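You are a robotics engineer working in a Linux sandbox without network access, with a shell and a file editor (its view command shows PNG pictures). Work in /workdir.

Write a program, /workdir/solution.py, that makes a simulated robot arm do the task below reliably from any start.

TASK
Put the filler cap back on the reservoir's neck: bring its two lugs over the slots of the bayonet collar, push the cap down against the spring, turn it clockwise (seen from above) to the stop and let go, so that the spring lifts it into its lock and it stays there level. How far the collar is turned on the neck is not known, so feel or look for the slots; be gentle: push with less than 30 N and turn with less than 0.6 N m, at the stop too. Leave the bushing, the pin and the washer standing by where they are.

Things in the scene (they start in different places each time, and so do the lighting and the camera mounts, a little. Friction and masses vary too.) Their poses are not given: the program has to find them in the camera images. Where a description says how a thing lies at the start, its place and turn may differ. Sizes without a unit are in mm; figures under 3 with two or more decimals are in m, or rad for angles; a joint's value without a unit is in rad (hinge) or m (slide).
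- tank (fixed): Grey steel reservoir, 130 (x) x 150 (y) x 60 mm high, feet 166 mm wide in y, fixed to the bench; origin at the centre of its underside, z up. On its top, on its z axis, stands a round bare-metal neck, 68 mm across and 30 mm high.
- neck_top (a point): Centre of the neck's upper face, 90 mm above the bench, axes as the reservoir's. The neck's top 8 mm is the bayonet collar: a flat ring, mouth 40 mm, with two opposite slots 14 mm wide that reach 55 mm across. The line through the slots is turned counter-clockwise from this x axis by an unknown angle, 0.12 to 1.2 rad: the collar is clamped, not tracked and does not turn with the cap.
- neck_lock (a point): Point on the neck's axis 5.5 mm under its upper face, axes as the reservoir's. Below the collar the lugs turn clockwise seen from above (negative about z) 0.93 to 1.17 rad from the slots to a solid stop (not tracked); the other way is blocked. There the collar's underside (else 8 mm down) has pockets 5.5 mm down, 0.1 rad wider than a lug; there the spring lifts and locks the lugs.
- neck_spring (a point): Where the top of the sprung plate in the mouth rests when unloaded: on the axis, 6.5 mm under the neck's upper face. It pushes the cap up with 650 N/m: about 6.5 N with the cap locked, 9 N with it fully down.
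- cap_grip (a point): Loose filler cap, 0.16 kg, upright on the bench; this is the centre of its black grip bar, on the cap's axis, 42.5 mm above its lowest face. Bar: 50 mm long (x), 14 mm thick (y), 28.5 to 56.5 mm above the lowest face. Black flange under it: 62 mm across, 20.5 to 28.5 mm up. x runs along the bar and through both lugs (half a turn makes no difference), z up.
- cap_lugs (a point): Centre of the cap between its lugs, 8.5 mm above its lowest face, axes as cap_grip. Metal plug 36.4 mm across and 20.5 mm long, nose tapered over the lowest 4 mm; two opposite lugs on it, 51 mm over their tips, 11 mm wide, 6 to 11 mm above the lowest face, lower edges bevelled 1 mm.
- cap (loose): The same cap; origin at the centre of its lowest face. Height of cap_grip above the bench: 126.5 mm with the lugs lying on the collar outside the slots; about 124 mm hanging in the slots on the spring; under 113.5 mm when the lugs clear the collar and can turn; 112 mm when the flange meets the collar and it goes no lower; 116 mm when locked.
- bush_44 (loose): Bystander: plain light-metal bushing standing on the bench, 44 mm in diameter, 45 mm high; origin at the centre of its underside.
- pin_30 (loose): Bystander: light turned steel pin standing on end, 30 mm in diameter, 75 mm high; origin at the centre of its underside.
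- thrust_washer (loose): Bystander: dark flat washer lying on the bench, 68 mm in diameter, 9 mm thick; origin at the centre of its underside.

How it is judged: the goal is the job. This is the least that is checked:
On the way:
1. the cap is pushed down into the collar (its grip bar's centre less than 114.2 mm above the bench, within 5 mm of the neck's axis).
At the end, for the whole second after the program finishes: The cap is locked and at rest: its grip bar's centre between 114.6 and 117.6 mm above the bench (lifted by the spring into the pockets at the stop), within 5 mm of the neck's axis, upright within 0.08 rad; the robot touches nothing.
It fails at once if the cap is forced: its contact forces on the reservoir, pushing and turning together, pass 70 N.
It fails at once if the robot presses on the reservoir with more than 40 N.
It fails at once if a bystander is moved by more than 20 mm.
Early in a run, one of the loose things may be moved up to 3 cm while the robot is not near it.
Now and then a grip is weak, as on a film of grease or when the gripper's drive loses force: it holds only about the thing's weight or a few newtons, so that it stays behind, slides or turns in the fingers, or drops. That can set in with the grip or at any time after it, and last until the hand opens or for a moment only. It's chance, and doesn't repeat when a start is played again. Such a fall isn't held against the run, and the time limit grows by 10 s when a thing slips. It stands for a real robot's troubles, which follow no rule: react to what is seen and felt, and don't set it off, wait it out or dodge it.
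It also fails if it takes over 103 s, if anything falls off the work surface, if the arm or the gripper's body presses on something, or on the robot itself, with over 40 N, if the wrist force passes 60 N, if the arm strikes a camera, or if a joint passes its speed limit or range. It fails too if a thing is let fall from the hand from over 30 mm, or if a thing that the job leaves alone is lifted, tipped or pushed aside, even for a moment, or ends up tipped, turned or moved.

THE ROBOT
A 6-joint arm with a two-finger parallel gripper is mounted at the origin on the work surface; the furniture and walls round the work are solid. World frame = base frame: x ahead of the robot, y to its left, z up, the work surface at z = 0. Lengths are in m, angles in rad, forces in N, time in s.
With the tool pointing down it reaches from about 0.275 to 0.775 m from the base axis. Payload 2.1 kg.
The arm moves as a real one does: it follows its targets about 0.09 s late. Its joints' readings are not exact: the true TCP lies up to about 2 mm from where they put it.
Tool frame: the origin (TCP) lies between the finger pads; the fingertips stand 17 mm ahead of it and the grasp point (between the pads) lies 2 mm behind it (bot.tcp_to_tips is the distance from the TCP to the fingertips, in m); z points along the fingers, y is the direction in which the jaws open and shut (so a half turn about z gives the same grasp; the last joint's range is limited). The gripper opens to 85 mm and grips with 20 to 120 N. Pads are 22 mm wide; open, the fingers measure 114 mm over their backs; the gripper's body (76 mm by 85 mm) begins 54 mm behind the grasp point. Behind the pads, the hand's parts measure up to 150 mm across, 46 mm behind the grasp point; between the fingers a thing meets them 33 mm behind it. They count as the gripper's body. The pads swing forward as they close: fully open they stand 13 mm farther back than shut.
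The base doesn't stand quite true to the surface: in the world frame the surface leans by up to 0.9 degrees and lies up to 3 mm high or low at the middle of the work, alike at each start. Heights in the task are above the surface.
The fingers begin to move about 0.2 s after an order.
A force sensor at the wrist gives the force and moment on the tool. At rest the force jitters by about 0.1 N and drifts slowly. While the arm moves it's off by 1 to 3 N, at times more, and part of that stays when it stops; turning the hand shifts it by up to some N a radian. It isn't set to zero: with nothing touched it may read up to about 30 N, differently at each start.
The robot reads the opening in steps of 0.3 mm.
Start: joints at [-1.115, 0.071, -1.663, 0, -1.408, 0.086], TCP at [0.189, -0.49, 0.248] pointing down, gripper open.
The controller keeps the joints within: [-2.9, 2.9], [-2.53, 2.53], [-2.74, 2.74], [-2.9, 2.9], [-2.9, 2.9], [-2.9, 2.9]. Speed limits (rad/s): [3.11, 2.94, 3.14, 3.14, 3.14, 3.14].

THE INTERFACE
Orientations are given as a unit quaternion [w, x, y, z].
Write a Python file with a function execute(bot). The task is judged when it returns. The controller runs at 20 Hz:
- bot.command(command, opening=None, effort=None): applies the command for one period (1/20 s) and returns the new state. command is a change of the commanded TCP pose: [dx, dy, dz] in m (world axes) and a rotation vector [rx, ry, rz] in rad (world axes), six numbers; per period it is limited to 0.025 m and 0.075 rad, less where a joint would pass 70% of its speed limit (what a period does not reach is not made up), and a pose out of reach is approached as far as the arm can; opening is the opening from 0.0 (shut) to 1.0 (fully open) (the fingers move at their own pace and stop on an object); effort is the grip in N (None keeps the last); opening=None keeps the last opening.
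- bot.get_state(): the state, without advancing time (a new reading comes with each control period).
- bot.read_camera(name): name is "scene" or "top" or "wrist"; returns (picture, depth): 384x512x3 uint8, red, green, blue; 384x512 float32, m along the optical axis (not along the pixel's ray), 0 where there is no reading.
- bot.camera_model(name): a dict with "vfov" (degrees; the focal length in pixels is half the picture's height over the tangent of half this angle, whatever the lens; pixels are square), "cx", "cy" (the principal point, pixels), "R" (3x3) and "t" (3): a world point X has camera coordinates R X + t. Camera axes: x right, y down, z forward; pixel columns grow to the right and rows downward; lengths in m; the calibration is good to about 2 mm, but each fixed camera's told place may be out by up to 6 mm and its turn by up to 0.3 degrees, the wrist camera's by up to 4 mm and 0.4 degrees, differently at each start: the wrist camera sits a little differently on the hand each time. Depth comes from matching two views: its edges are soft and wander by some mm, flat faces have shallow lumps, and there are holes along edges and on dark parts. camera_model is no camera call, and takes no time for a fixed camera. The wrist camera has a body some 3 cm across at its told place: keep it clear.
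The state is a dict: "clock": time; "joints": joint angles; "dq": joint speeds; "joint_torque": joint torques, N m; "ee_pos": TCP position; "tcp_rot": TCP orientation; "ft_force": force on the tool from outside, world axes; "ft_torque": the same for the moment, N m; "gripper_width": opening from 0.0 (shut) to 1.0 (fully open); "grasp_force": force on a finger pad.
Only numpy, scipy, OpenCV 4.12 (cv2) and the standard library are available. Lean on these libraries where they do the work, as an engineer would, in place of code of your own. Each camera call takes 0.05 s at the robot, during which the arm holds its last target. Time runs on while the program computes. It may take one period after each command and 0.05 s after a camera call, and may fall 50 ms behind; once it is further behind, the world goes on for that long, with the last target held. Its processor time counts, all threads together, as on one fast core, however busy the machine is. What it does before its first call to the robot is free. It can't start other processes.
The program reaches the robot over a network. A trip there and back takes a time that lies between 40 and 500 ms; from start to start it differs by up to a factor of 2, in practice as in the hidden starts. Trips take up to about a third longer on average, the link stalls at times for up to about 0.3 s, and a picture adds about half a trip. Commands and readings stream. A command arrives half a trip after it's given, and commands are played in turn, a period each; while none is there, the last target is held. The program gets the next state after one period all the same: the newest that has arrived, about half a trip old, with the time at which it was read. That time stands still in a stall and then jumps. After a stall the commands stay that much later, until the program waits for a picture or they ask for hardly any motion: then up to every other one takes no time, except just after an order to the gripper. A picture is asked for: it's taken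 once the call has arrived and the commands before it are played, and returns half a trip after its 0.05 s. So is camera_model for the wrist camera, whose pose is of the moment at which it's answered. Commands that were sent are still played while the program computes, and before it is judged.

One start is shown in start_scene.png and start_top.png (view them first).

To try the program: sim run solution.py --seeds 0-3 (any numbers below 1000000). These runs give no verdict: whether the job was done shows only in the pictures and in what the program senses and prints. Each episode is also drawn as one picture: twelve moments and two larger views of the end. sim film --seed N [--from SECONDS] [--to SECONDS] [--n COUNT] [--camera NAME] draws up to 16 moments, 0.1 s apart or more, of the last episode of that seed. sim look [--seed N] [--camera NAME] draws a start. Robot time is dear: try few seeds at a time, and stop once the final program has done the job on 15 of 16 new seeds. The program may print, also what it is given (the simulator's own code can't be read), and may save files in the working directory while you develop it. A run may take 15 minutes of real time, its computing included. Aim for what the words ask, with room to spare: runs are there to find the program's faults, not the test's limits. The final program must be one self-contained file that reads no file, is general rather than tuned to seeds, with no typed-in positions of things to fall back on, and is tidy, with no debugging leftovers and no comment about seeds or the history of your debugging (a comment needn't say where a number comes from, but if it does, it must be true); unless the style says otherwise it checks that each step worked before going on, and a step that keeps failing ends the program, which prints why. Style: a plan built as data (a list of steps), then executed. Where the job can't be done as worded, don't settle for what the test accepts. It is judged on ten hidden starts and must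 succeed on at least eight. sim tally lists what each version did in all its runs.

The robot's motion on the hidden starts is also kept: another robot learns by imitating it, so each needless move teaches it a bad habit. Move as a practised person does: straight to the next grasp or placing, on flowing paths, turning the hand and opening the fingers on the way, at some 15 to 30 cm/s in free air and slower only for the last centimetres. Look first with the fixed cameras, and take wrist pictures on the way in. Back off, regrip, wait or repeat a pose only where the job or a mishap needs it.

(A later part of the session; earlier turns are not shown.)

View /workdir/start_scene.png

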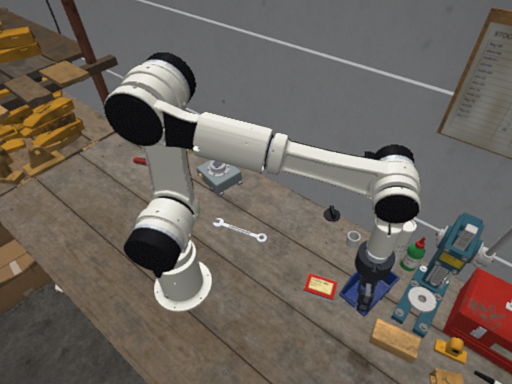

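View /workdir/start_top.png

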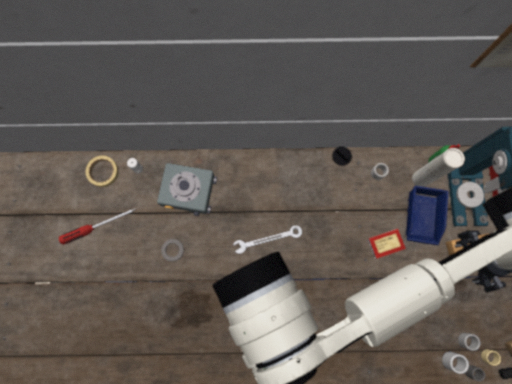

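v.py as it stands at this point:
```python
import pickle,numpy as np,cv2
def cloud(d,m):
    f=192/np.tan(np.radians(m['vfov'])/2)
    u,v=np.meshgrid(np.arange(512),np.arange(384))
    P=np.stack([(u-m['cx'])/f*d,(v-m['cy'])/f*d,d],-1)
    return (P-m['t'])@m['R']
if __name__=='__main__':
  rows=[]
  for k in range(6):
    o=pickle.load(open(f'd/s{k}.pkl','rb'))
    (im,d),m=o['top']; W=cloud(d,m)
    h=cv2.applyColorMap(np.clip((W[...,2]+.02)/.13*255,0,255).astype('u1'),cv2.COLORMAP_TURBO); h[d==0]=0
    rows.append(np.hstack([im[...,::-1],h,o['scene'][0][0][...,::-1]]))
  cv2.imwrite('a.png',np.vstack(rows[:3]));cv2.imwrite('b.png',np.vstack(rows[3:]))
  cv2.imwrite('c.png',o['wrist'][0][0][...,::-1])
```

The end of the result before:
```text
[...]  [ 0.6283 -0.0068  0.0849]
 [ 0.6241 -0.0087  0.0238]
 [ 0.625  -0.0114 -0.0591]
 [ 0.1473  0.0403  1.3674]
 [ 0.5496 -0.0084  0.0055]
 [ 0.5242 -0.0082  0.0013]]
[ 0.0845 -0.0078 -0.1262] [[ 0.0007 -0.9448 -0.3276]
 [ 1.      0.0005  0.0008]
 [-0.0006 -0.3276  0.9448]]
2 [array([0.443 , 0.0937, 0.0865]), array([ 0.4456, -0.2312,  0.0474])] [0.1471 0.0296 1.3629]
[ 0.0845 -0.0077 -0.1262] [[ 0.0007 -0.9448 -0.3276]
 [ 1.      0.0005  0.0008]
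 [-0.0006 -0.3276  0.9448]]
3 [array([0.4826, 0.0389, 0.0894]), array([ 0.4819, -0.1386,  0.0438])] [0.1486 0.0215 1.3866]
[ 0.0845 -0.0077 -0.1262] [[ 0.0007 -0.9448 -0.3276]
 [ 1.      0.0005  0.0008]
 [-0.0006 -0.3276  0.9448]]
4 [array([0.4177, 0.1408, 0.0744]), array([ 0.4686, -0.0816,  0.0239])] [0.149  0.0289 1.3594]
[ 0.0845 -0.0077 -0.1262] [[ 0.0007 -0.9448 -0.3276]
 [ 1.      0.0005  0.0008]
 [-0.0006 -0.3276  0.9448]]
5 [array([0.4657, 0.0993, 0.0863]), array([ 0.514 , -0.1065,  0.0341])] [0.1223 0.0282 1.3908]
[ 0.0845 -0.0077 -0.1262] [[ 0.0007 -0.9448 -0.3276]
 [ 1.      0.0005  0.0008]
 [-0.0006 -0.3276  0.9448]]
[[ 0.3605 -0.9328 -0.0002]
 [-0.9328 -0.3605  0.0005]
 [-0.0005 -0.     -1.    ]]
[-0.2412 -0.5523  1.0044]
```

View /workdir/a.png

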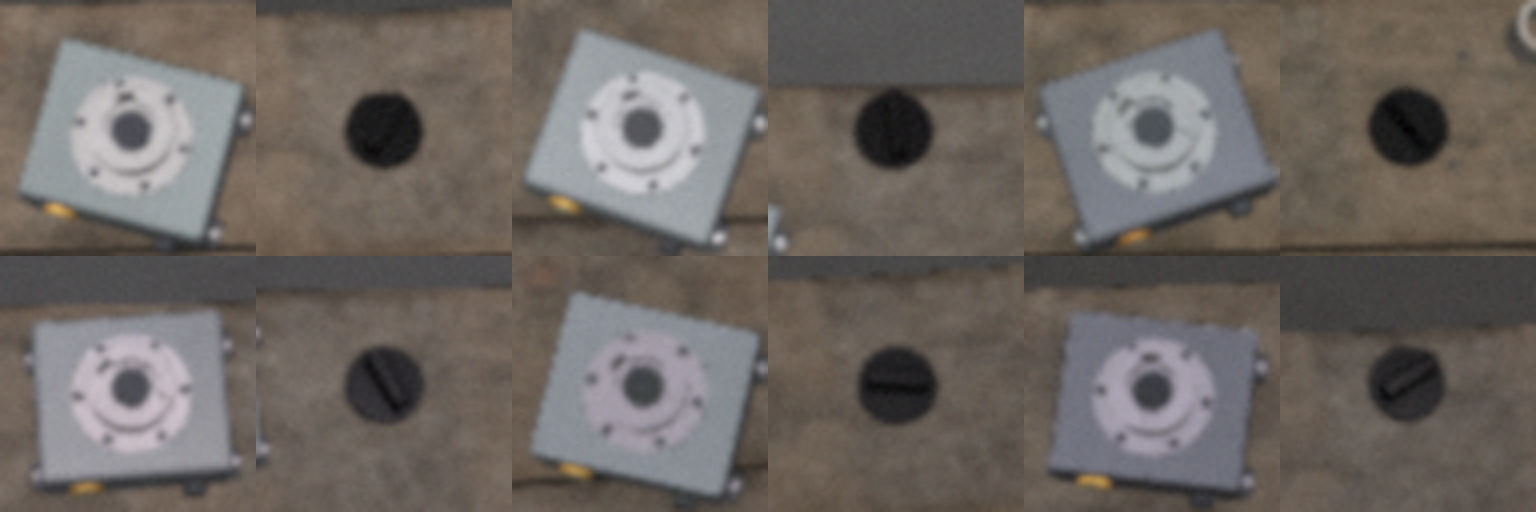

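```bash
cd /workdir; cat > t1.py <<'E'
from v import *
np.set_printoptions(precision=4,suppress=True)
pts=[((230,174),(297,170)),((237,187),(296,157)),((231,170),(338,170)),((251,162),(308,165)),((215,194),(287,176)),((230,172),(295,159))]
c=[]
for k in range(6):
    o=pickle.load(open(f'd/s{k}.pkl','rb'))
    for n in ['top','scene','wrist']:
        (im,d),m=o[n]; W=cloud(d,m)
        P=W[(d>0)&(abs(W[...,2])<.03)&(W[...,0]<.55)&(np.hypot(W[...,0],W[...,1])<.75)&(W[...,0]>0)]
        A=np.c_[P[:,0]-.45,P[:,1],np.ones(len(P))];w=np.ones(len(P),bool)
        for t in [.01,.006,.005,.005]:
            p=np.linalg.lstsq(A[w],P[w,2])[0];w=abs(A@p-P[:,2])<t
        print(k,n,p,np.std((A@p-P[:,2])[w]))
    (im,d),m=o['top']; W=cloud(d,m)
    u,v=pts[k][1]
    h=cv2.applyColorMap(np.clip((W[...,2]+.02)/.09*255,0,255).astype('u1'),cv2.COLORMAP_TURBO); h[d==0]=0
    g=np.clip(im[...,::-1].astype(int)*4,0,255).astype('u1')
    c.append(np.vstack([cv2.resize(x[v-16:v+16,u-16:u+16],None,fx=8,fy=8,interpolation=cv2.INTER_NEAREST) for x in (g,h)]))
cv2.imwrite('a.png',np.hstack(c))
E
python3 t1.py
```

View /workdir/a.png

```text
0 top [0.0039 0.0087 0.0059] 0.002575055457783765
0 scene [0.0001 0.0118 0.0008] 0.002370900425235081
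0 wrist [-0.0035  0.0062 -0.0007] 0.0013883384078907943
1 top [0.0008 0.0068 0.0033] 0.00254244248402242
1 scene [-0.0027  0.0124  0.0017] 0.0022882218087907635
1 wrist [0.0043 0.0108 0.0067] 0.0013788980701459944
2 top [0.0016 0.0098 0.0026] 0.0025594586722680578
2 scene [ 0.0021  0.01   -0.0008] 0.002327336555183179
2 wrist [0.0004 0.0097 0.005 ] 0.001387746135261529
3 top [-0.0007  0.002   0.0064] 0.0025621126819188483
3 scene [0.0047 0.0042 0.0027] 0.002325736598207126
3 wrist [0.0018 0.0103 0.0045] 0.0013968466145257642
4 top [-0.0009  0.0075 -0.0106] 0.0025628921238598943
4 scene [-0.0007  0.0057  0.0036] 0.0023197266193144403
4 wrist [0.0003 0.0099 0.0002] 0.001384856640709234
5 top [0.0025 0.0066 0.0019] 0.0025698878729815723
5 scene [0.0002 0.005  0.0041] 0.0023388310917464876
5 wrist [-0.001   0.0068 -0.0022] 0.001411449904093912
```

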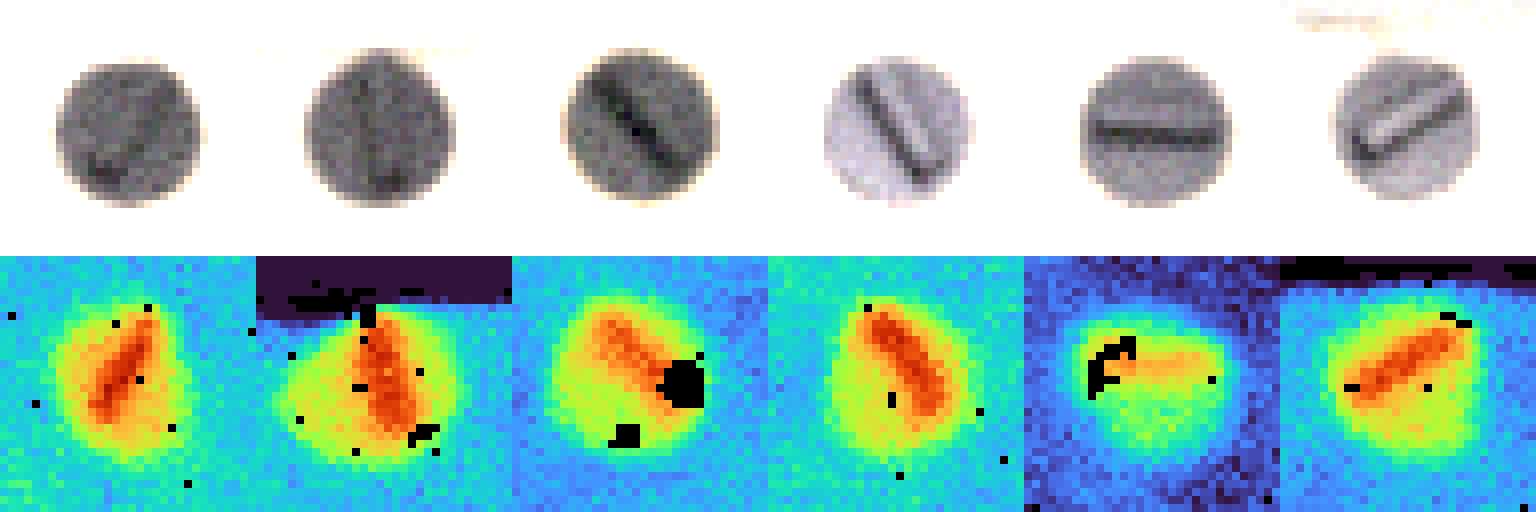

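```bash
cd /workdir; cat > ex1.py <<'E'
import numpy as np, cv2, pickle, os
from scipy.spatial.transform import Rotation as Ro
def cloud(d,m):
    f=192/np.tan(np.radians(m['vfov'])/2)
    u,v=np.meshgrid(np.arange(512),np.arange(384))
    P=np.stack([(u-m['cx'])/f*d,(v-m['cy'])/f*d,d],-1)
    return (P-m['t'])@m['R']
def coarse(im,d,m):
    W=cloud(d,m); r=np.hypot(W[...,0],W[...,1])
    ok=(d>0)&(r>.27)&(r<.7)&(W[...,0]>0.2)&(W[...,0]<.58)&(abs(W[...,1])<.35)
    P=W[ok&(abs(W[...,2])<.03)]
    A=np.c_[P[:,:2],np.ones(len(P))];w=np.ones(len(P),bool)
    for t in [.01,.006,.005,.005]:
        p=np.linalg.lstsq(A[w],P[w,2],rcond=None)[0];w=abs(A@p-P[:,2])<t
    h=W[...,2]-W[...,:2]@p[:2]-p[2]
    n,l,st,_=cv2.connectedComponentsWithStats((ok&(h>.045)&(h<.11)).astype('u1'))
    k=1+np.argmax(st[1:,4]); neck=W[(l==k)&(h>.075)].mean(0)
    dark=(im.max(2)<60)&ok&(h>.018)&(h<.07)
    n,l,st,_=cv2.connectedComponentsWithStats(dark.astype('u1'))
    k=1+np.argmax(st[1:,4]); c=W[l==k].mean(0)
    B=W[(l==k)&(h>.042)][:,:2]; e=np.linalg.eigh(np.cov(B.T))[1][:,1]
    return neck,c,np.arctan(e[1]/e[0])
def rot(s):
    q=s['tcp_rot'];return Ro.from_quat([*q[1:],q[0]])
def down(y): return Ro.from_euler('z',y)*Ro.from_euler('x',np.pi)
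def execute(bot):
    out={'log':[],'pics':[]}
    s=bot.get_state()
    im,d=bot.read_camera('top');neck,cap,a=coarse(im,d,bot.camera_model('top'));print(neck,cap,a)
    out['c']=(neck,cap,a)
    cur=[s['ee_pos'].copy(),rot(s)]
    def move(p,y,T,op=None,ef=None):
        p0,R0=cur; dr=(down(y)*R0.inv()).as_rotvec(); n=int(T*20);pu=0
        for i in range(1,n+1):
            t=i/n;u=t*t*(3-2*t)
            s=bot.command(np.r_[(p-p0)*(u-pu),dr*(u-pu)],op,ef);pu=u
            out['log'].append((p0+(p-p0)*u,s))
        cur[:]=[np.array(p),down(y)]
    def pic(n):
        move(cur[0],np.arctan2(*cur[1].as_matrix()[[1,0],0]),.25)
        x=bot.read_camera('wrist');s=bot.get_state();m=bot.camera_model('wrist');out['pics'].append((n,x,m,s))
    y=-1.4
    move(np.r_[cap[:2],.17],y,2.5,.5);pic('cap17')
    move(np.r_[cap[:2],.11],y,.6);pic('cap11')
    y=0.9
    e=np.array([np.cos(y),np.sin(y)])
    move(np.r_[cap[:2]-[.06,0],.17],-.5,1.)
    move(np.r_[neck[:2]-.055*e,.165],y,1.5);pic('neck')
    move(np.r_[neck[:2]-.03*e,.135],y,.6);pic('neck2')
    k=len([f for f in os.listdir('/workdir/d') if f[0]=='e'])
    pickle.dump(out,open(f'/workdir/d/e{k}.pkl','wb'))
E
sim run ex1.py --seeds 0-3
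cat > t2.py <<'E'
from v import *
rows=[];r2=[]
for k in range(4):
    o=pickle.load(open(f'd/e{k}.pkl','rb'));r=[];q=[]
    for n,(im,d),m,s in o['pics']:
        W=cloud(d,m);h=cv2.applyColorMap(np.clip((W[...,2]+.01)/.12*255,0,255).astype('u1'),cv2.COLORMAP_TURBO); h[d==0]=0
        r.append(im[...,::-1]);q.append(h)
    rows.append(np.hstack(r));r2.append(np.hstack(q))
cv2.imwrite('a.png',np.vstack(rows));cv2.imwrite('b.png',np.vstack(r2))
E
python3 t2.py
```

View /workdir/a.png

View /workdir/b.png

```text
seed 0: ran (10.62 s, 0.07 s of it while the program computed)
  peaks (forces smoothed over 0.04 s; joint_speed as a share of its limit): {'wrist_N': 0.73, 'joint_speed': 0.42}
  printed:
    [0.42573531 0.09582365 0.08603406] [ 0.52937454 -0.08485864  0.03797295] 0.16337300857084253
seed 1: ran (10.2 s)
  peaks (forces smoothed over 0.04 s; joint_speed as a share of its limit): {'wrist_N': 0.71, 'joint_speed': 0.44}
  printed:
    [0.4441313  0.09266441 0.08598971] [ 0.45293101 -0.22819149  0.0348748 ] 0.6308471606309679
seed 2: ran (10.06 s, 0.12 s of it while the program computed)
  peaks (forces smoothed over 0.04 s; joint_speed as a share of its limit): {'wrist_N': 0.77, 'joint_speed': 0.41}
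  printed:
    [0.45125199 0.10305963 0.08788116] [ 0.47002123 -0.10157781  0.03973327] -0.492264977173469
seed 3: ran (10.58 s, 0.11 s of it while the program computed)
  peaks (forces smoothed over 0.04 s; joint_speed as a share of its limit): {'wrist_N': 0.78, 'joint_speed': 0.42}
  printed:
    [0.48447712 0.0362143  0.08784398] [ 0.48561531 -0.13964115  0.03931168] 0.5158151142525342
seed 0 drawn, picture: /workdir/pics/film_10_0.png
seed 1 drawn, picture: /workdir/pics/film_10_1.png
seed 2 drawn, picture: /workdir/pics/film_10_2.png
seed 3 drawn, picture: /workdir/pics/film_10_3.png
4 run
```

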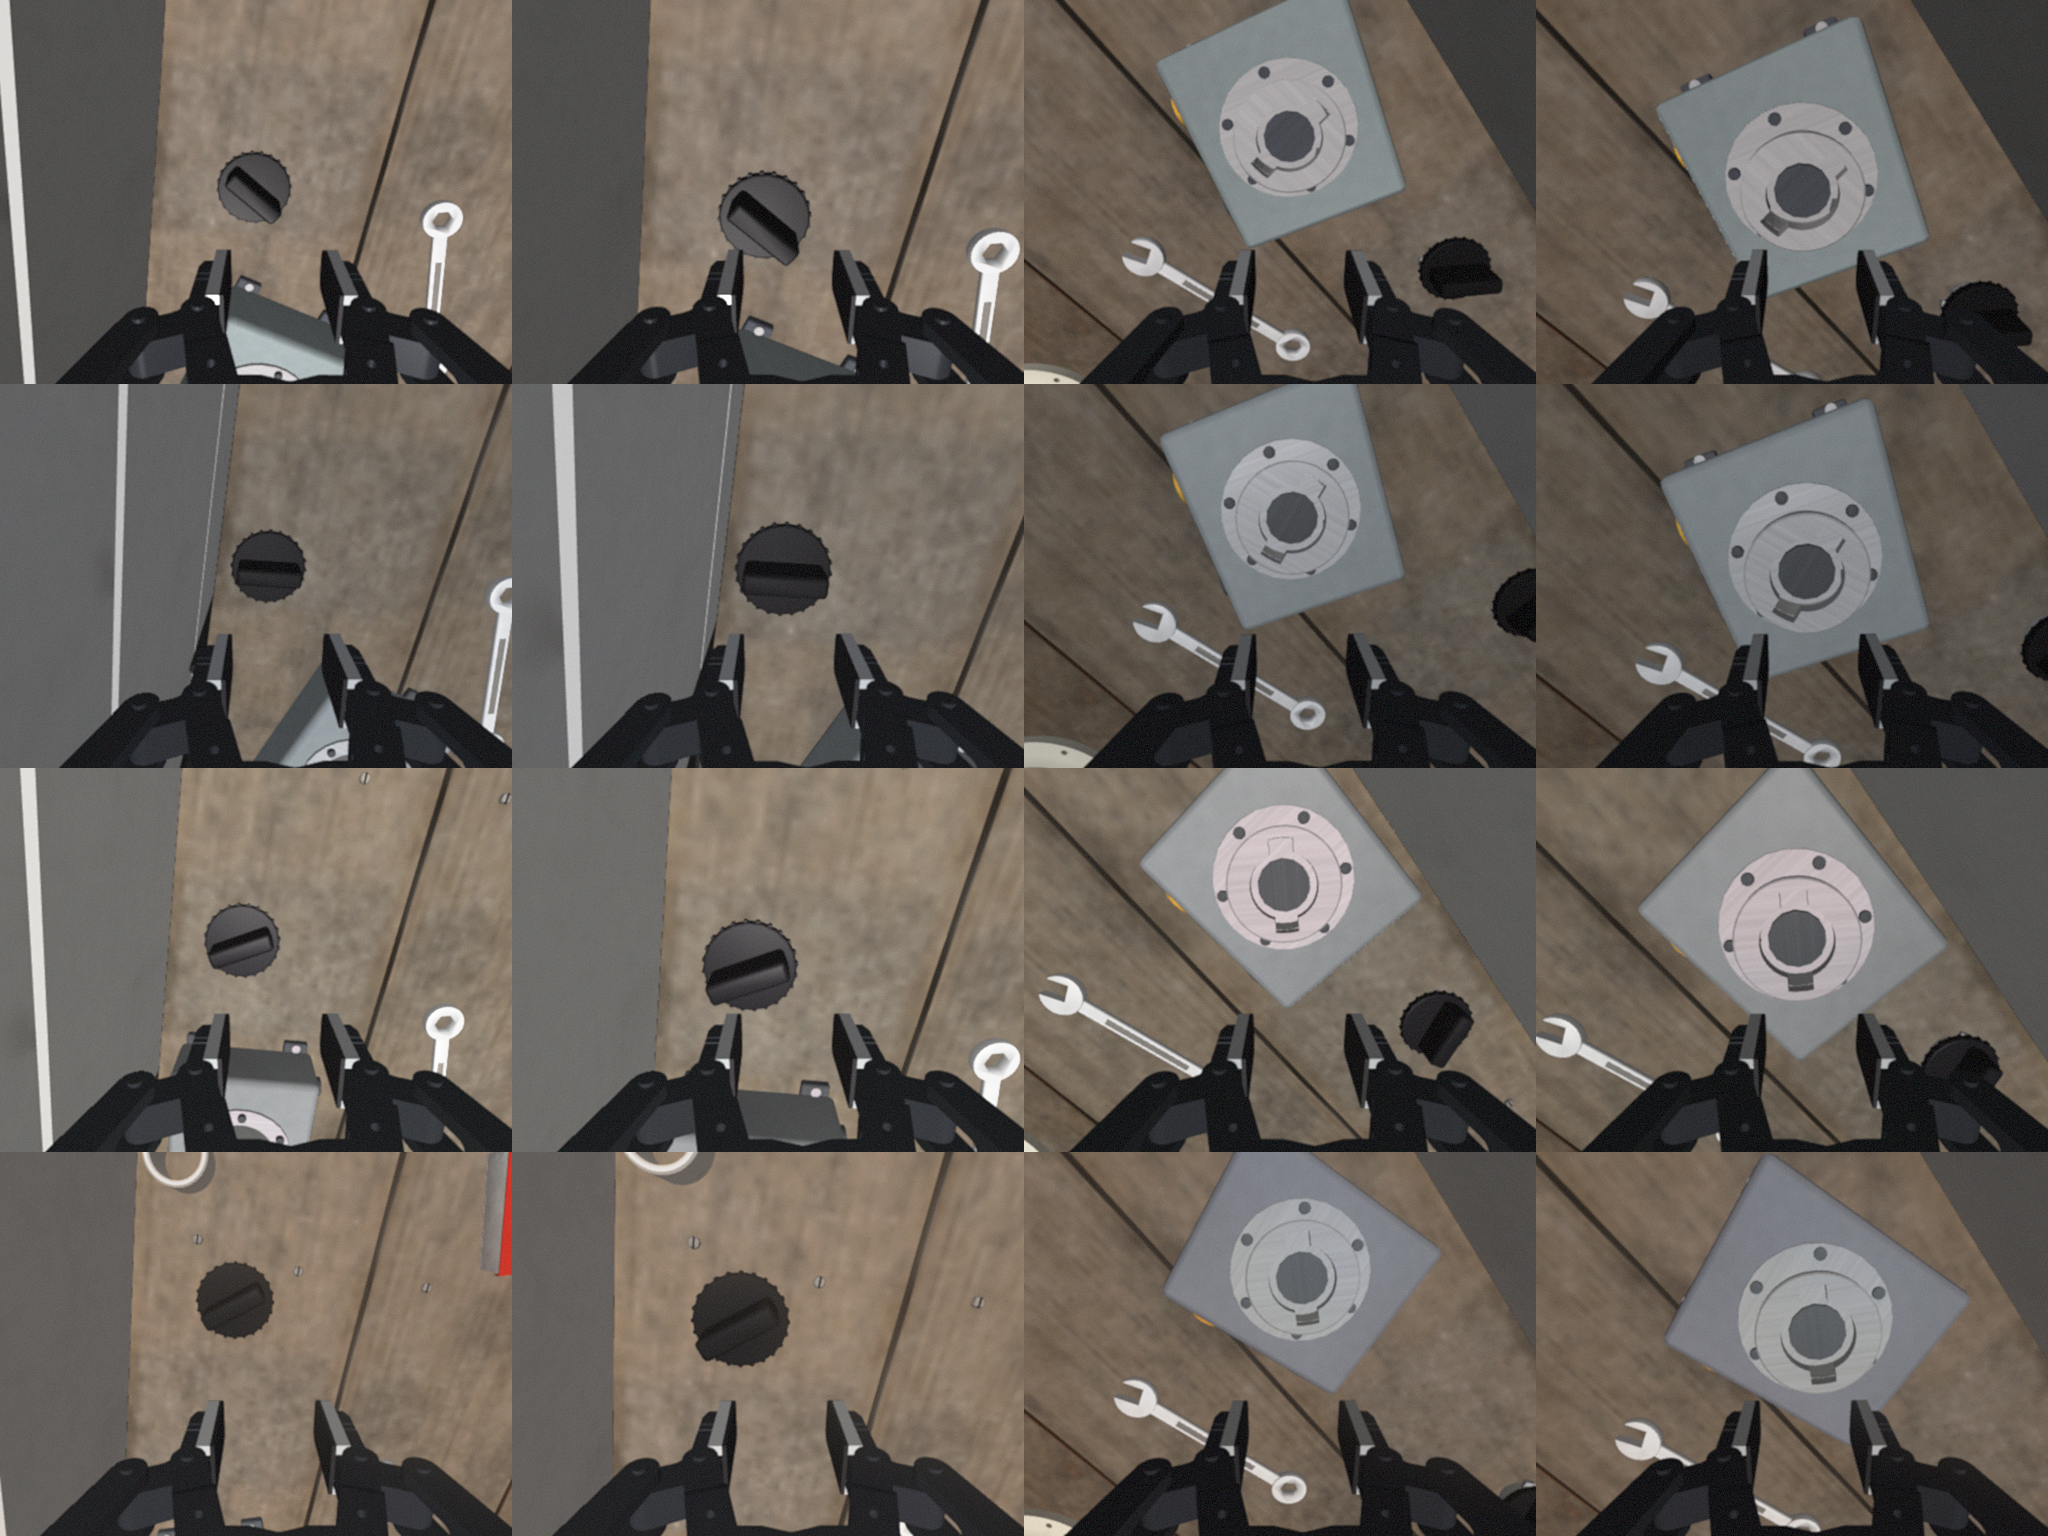

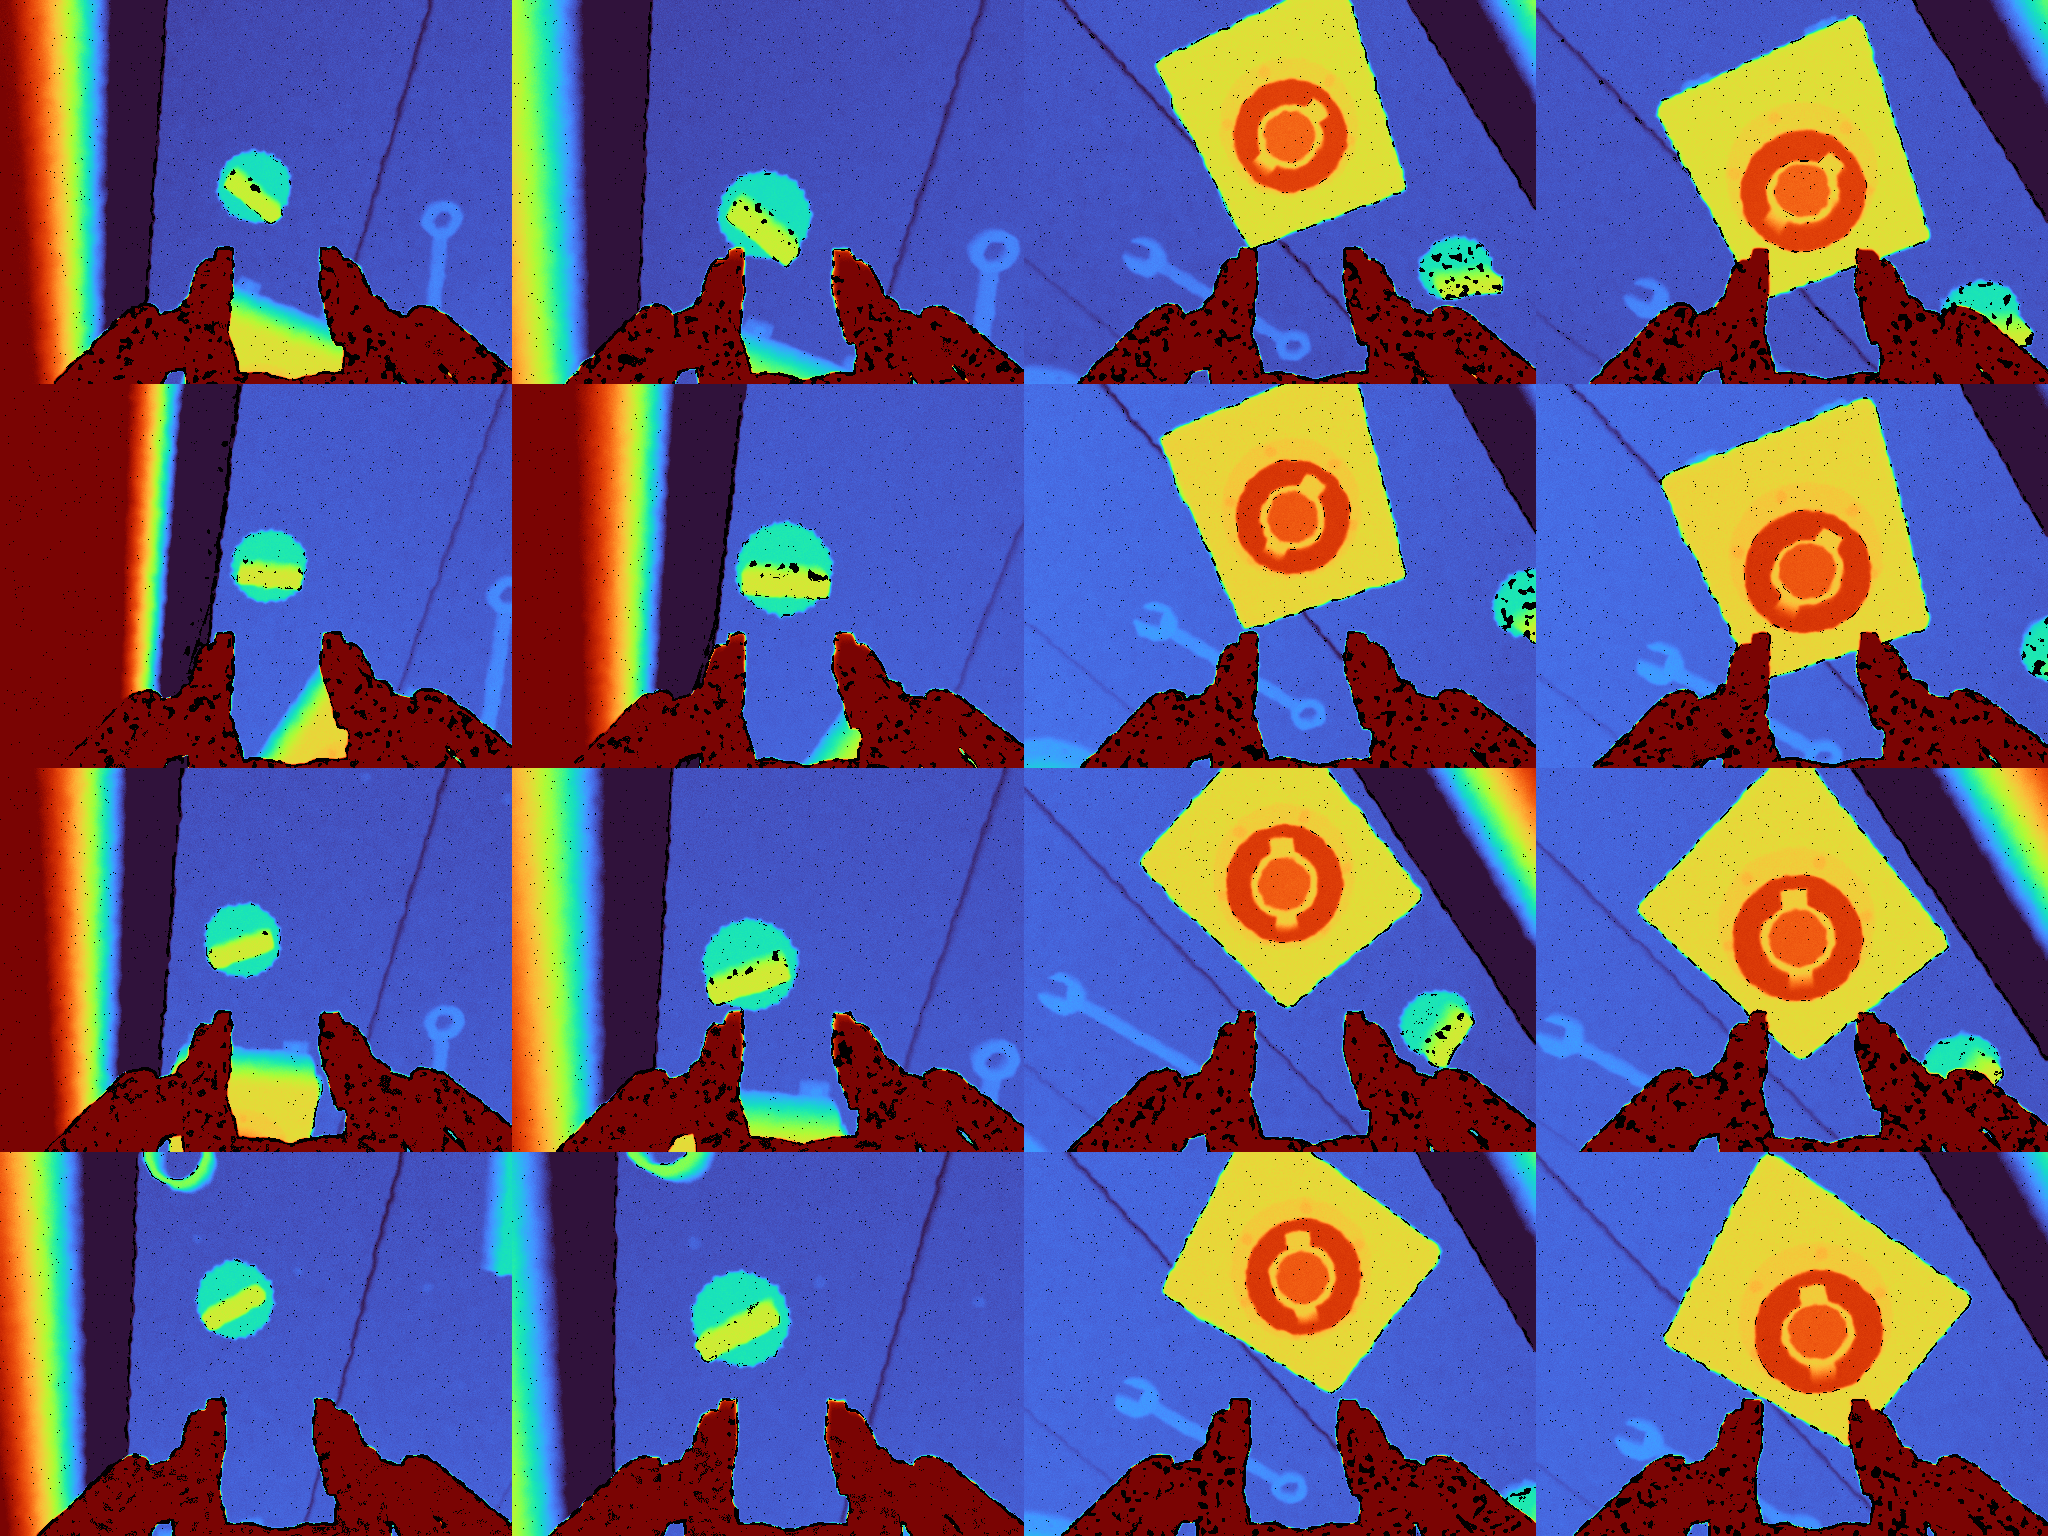

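```bash
cd /workdir; python3 -c "import matplotlib; print(matplotlib.__version__)"; cat > t3.py <<'E'
from v import *
from ex1 import rot
np.set_printoptions(precision=4,suppress=True)
rows=[]
for k in range(4):
    o=pickle.load(open(f'd/e{k}.pkl','rb'))
    n,(im,d),m,s=o['pics'][1]
    R=rot(s).as_matrix(); T=((cloud(d,m)-s['ee_pos'])@R)*1000
    print(k,s['gripper_width']*85, R.T@(-m['R'].T@m['t']-s['ee_pos']), np.linalg.norm(s['dq']))
    P=T[(d>0)&(T[...,2]<30)&(T[...,2]>-40)]
    def plot(a,b):
        I=np.full((420,420,3),255,'u1')
        for g in range(-40,41,10):
            cv2.line(I,(210+g*5,0),(210+g*5,420),(200,200,200) if g else (0,0,255));cv2.line(I,(0,210+g*5),(420,210+g*5),(200,200,200) if g else (0,0,255))
        u=(210+P[:,a]*5).astype(int);v=(210+P[:,b]*5).astype(int);ok=(u>=0)&(u<420)&(v>=0)&(v<420)
        I[v[ok],u[ok]]=0;return I
    rows.append(np.hstack([plot(0,2),plot(1,2),cv2.resize(np.clip(im[230:335,190:365,::-1].astype(int)*2,0,255).astype('u1'),None,fx=4,fy=4,interpolation=cv2.INTER_CUBIC)]))
cv2.imwrite('a.png',np.vstack(rows))
o=pickle.load(open(f'd/e0.pkl','rb'))
for i,(p,s) in enumerate(o['log'][:70]):
    if i%2==0:print(round(s['clock'],3),p,(s['ee_pos']-p)*1000,s['ft_force'],s['ft_torque'],round(s['gripper_width']*85,1))
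E
python3 t3.py
```

View /workdir/a.png

```text
0 42.556733021077285 [ 0.0845 -0.0077 -0.1262] 0.004118560354990348
1 42.556733021077285 [ 0.0845 -0.0078 -0.1263] 0.0027502551500647706
2 42.556733021077285 [ 0.0845 -0.0078 -0.1262] 0.002562789867629959
3 42.556733021077285 [ 0.0845 -0.0078 -0.1263] 0.004031729055174952
0.267 [ 0.1896 -0.4891  0.2479] [-0.3394 -0.4672  0.1044] [ -0.5103  -5.3396 -20.8683] [ 0.1194 -0.3162  0.0756] 85.1
0.375 [ 0.1921 -0.4855  0.2472] [-2.9254 -4.0289  0.8303] [ -0.4677  -5.25   -21.0802] [ 0.1192 -0.3157  0.0747] 85.1
0.467 [ 0.1971 -0.4787  0.2458] [ -7.4842 -10.2836   2.2669] [ -0.54    -5.557  -20.8645] [ 0.1004 -0.2956  0.0785] 85.1
0.567 [ 0.2042 -0.4688  0.2439] [-11.9985 -16.3631   3.2437] [ -0.8913  -5.5686 -20.812 ] [ 0.0977 -0.2934  0.0807] 80.6
0.675 [ 0.2132 -0.4563  0.2414] [-15.2071 -20.8369   4.1314] [ -0.8318  -5.413  -21.342 ] [ 0.1028 -0.3017  0.0805] 66.0
0.767 [ 0.224  -0.4415  0.2384] [-18.9709 -26.2683   5.4465] [ -0.7485  -6.3991 -21.1773] [ 0.104  -0.3075  0.0824] 52.6
0.867 [ 0.2363 -0.4245  0.235 ] [-21.921  -30.487    6.4761] [ -0.5329  -6.2448 -20.801 ] [ 0.1041 -0.3099  0.0806] 42.6
0.975 [ 0.2499 -0.4057  0.2312] [-23.5981 -32.8662   7.0603] [ -0.8326  -5.498  -19.5924] [ 0.1015 -0.3024  0.0736] 42.6
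1.075 [ 0.2645 -0.3855  0.2271] [-25.7676 -35.8728   7.7508] [ -0.9703  -6.352  -20.3842] [ 0.0992 -0.3048  0.0789] 42.6
1.167 [ 0.28   -0.364   0.2228] [-28.7241 -39.9563   8.6392] [ -1.1279  -6.1294 -20.6405] [ 0.103  -0.3091  0.0891] 42.6
1.275 [ 0.2962 -0.3417  0.2183] [-28.8908 -40.2126   8.7858] [ -1.2033  -6.5968 -20.3657] [ 0.096  -0.3163  0.0838] 42.6
1.375 [ 0.3128 -0.3188  0.2137] [-29.8637 -41.553    9.1268] [ -0.567   -6.5245 -21.6519] [ 0.0947 -0.318   0.0869] 42.6
1.467 [ 0.3296 -0.2955  0.209 ] [-31.8068 -44.2318   9.7199] [ -0.3381  -5.5959 -21.8913] [ 0.1053 -0.319   0.0918] 42.6
1.558 [ 0.3464 -0.2723  0.2043] [-33.3927 -46.4126  10.2203] [ -0.77    -4.9309 -21.4141] [ 0.0942 -0.3189  0.083 ] 42.6
1.667 [ 0.363  -0.2494  0.1997] [-31.787  -44.1542   9.8074] [ -1.5252  -5.4874 -21.4007] [ 0.097  -0.3179  0.0919] 42.6
1.775 [ 0.3792 -0.2271  0.1952] [-30.5962 -42.3462   9.4961] [ -0.7624  -6.0284 -21.1953] [ 0.0832 -0.3194  0.0806] 42.6
1.858 [ 0.3947 -0.2056  0.1909] [-32.7959 -45.5671  10.5701] [ -0.5497  -5.9593 -21.2519] [ 0.0849 -0.3154  0.0815] 42.6
1.975 [ 0.4094 -0.1854  0.1869] [-28.6287 -39.7514   9.6581] [ -1.0216  -5.3397 -21.402 ] [ 0.0839 -0.3465  0.0911] 42.6
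2.075 [ 0.4229 -0.1666  0.1831] [-27.4163 -36.7581   8.3353] [ -0.3524  -5.6645 -21.7646] [ 0.0892 -0.3295  0.0911] 42.6
2.175 [ 0.4352 -0.1496  0.1797] [-25.2159 -33.5049   7.5811] [ -0.4788  -5.0786 -20.9318] [ 0.089  -0.3304  0.0959] 42.6
2.275 [ 0.446  -0.1348  0.1767] [-22.5639 -29.7249   6.8005] [ -0.1107  -5.7378 -20.9953] [ 0.0888 -0.3374  0.0875] 42.6
2.358 [ 0.4551 -0.1223  0.1742] [-21.4276 -28.0251   6.4166] [ -0.6409  -5.4194 -21.1105] [ 0.0863 -0.3386  0.0858] 42.6
2.475 [ 0.4622 -0.1124  0.1722] [-16.0513 -20.4244   4.7938] [ -1.0841  -5.8903 -21.4034] [ 0.0833 -0.3428  0.0944] 42.6
2.575 [ 0.4671 -0.1056  0.1708] [-12.1625 -14.9218   3.6108] [ -0.6364  -5.4101 -20.2127] [ 0.0895 -0.338   0.084 ] 42.6
2.667 [ 0.4697 -0.102   0.1701] [-8.2575 -9.6286  2.4977] [ -1.3336  -5.5025 -21.096 ] [ 0.0929 -0.3431  0.0908] 42.6
2.775 [ 0.47   -0.1016  0.17  ] [-3.1013 -3.2195  1.0757] [ -0.3228  -4.8703 -21.3325] [ 0.0902 -0.3471  0.0832] 42.6
2.875 [ 0.47   -0.1016  0.17  ] [-0.6836 -0.3869  0.2675] [ -0.8306  -5.4793 -21.323 ] [ 0.0797 -0.3435  0.0874] 42.6
2.958 [ 0.47   -0.1016  0.17  ] [-0.2498 -0.1122  0.1979] [ -0.9444  -5.7738 -21.3105] [ 0.0662 -0.3293  0.0841] 42.6
3.4 [ 0.47   -0.1016  0.1656] [ 0.0566 -0.187   4.8676] [ -0.7391  -5.9606 -21.1594] [ 0.0602 -0.3246  0.0927] 42.6
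3.492 [ 0.47   -0.1016  0.1544] [ 0.4581 -0.2381 15.6851] [ -0.9831  -6.0583 -20.6979] [ 0.0664 -0.3194  0.0938] 42.6
3.6 [ 0.47   -0.1016  0.14  ] [ 1.3753 -0.3769 25.187 ] [ -0.5322  -5.9699 -19.5078] [ 0.0678 -0.334   0.0901] 42.6
3.7 [ 0.47   -0.1016  0.1256] [ 0.7726 -0.303  27.3296] [ -0.6812  -6.17   -20.1585] [ 0.0635 -0.3198  0.0829] 42.6
3.792 [ 0.47   -0.1016  0.1144] [ 0.1022 -0.2177 24.3487] [ -1.0243  -5.6763 -20.5483] [ 0.0594 -0.3188  0.0881] 42.6
3.892 [ 0.47   -0.1016  0.11  ] [-0.3571 -0.1625 14.1979] [ -0.6944  -5.5052 -20.9345] [ 0.0658 -0.3315  0.0894] 42.6
3.983 [ 0.47   -0.1016  0.11  ] [-0.6442 -0.1183  4.1707] [ -0.2304  -5.3072 -21.6064] [ 0.0636 -0.3236  0.0915] 42.6
Traceback (most recent call last):
  File "<string>", line 1, in <module>
    import matplotlib; print(matplotlib.__version__)
    ^^^^^^^^^^^^^^^^^
ModuleNotFoundError: No module named 'matplotlib'
```

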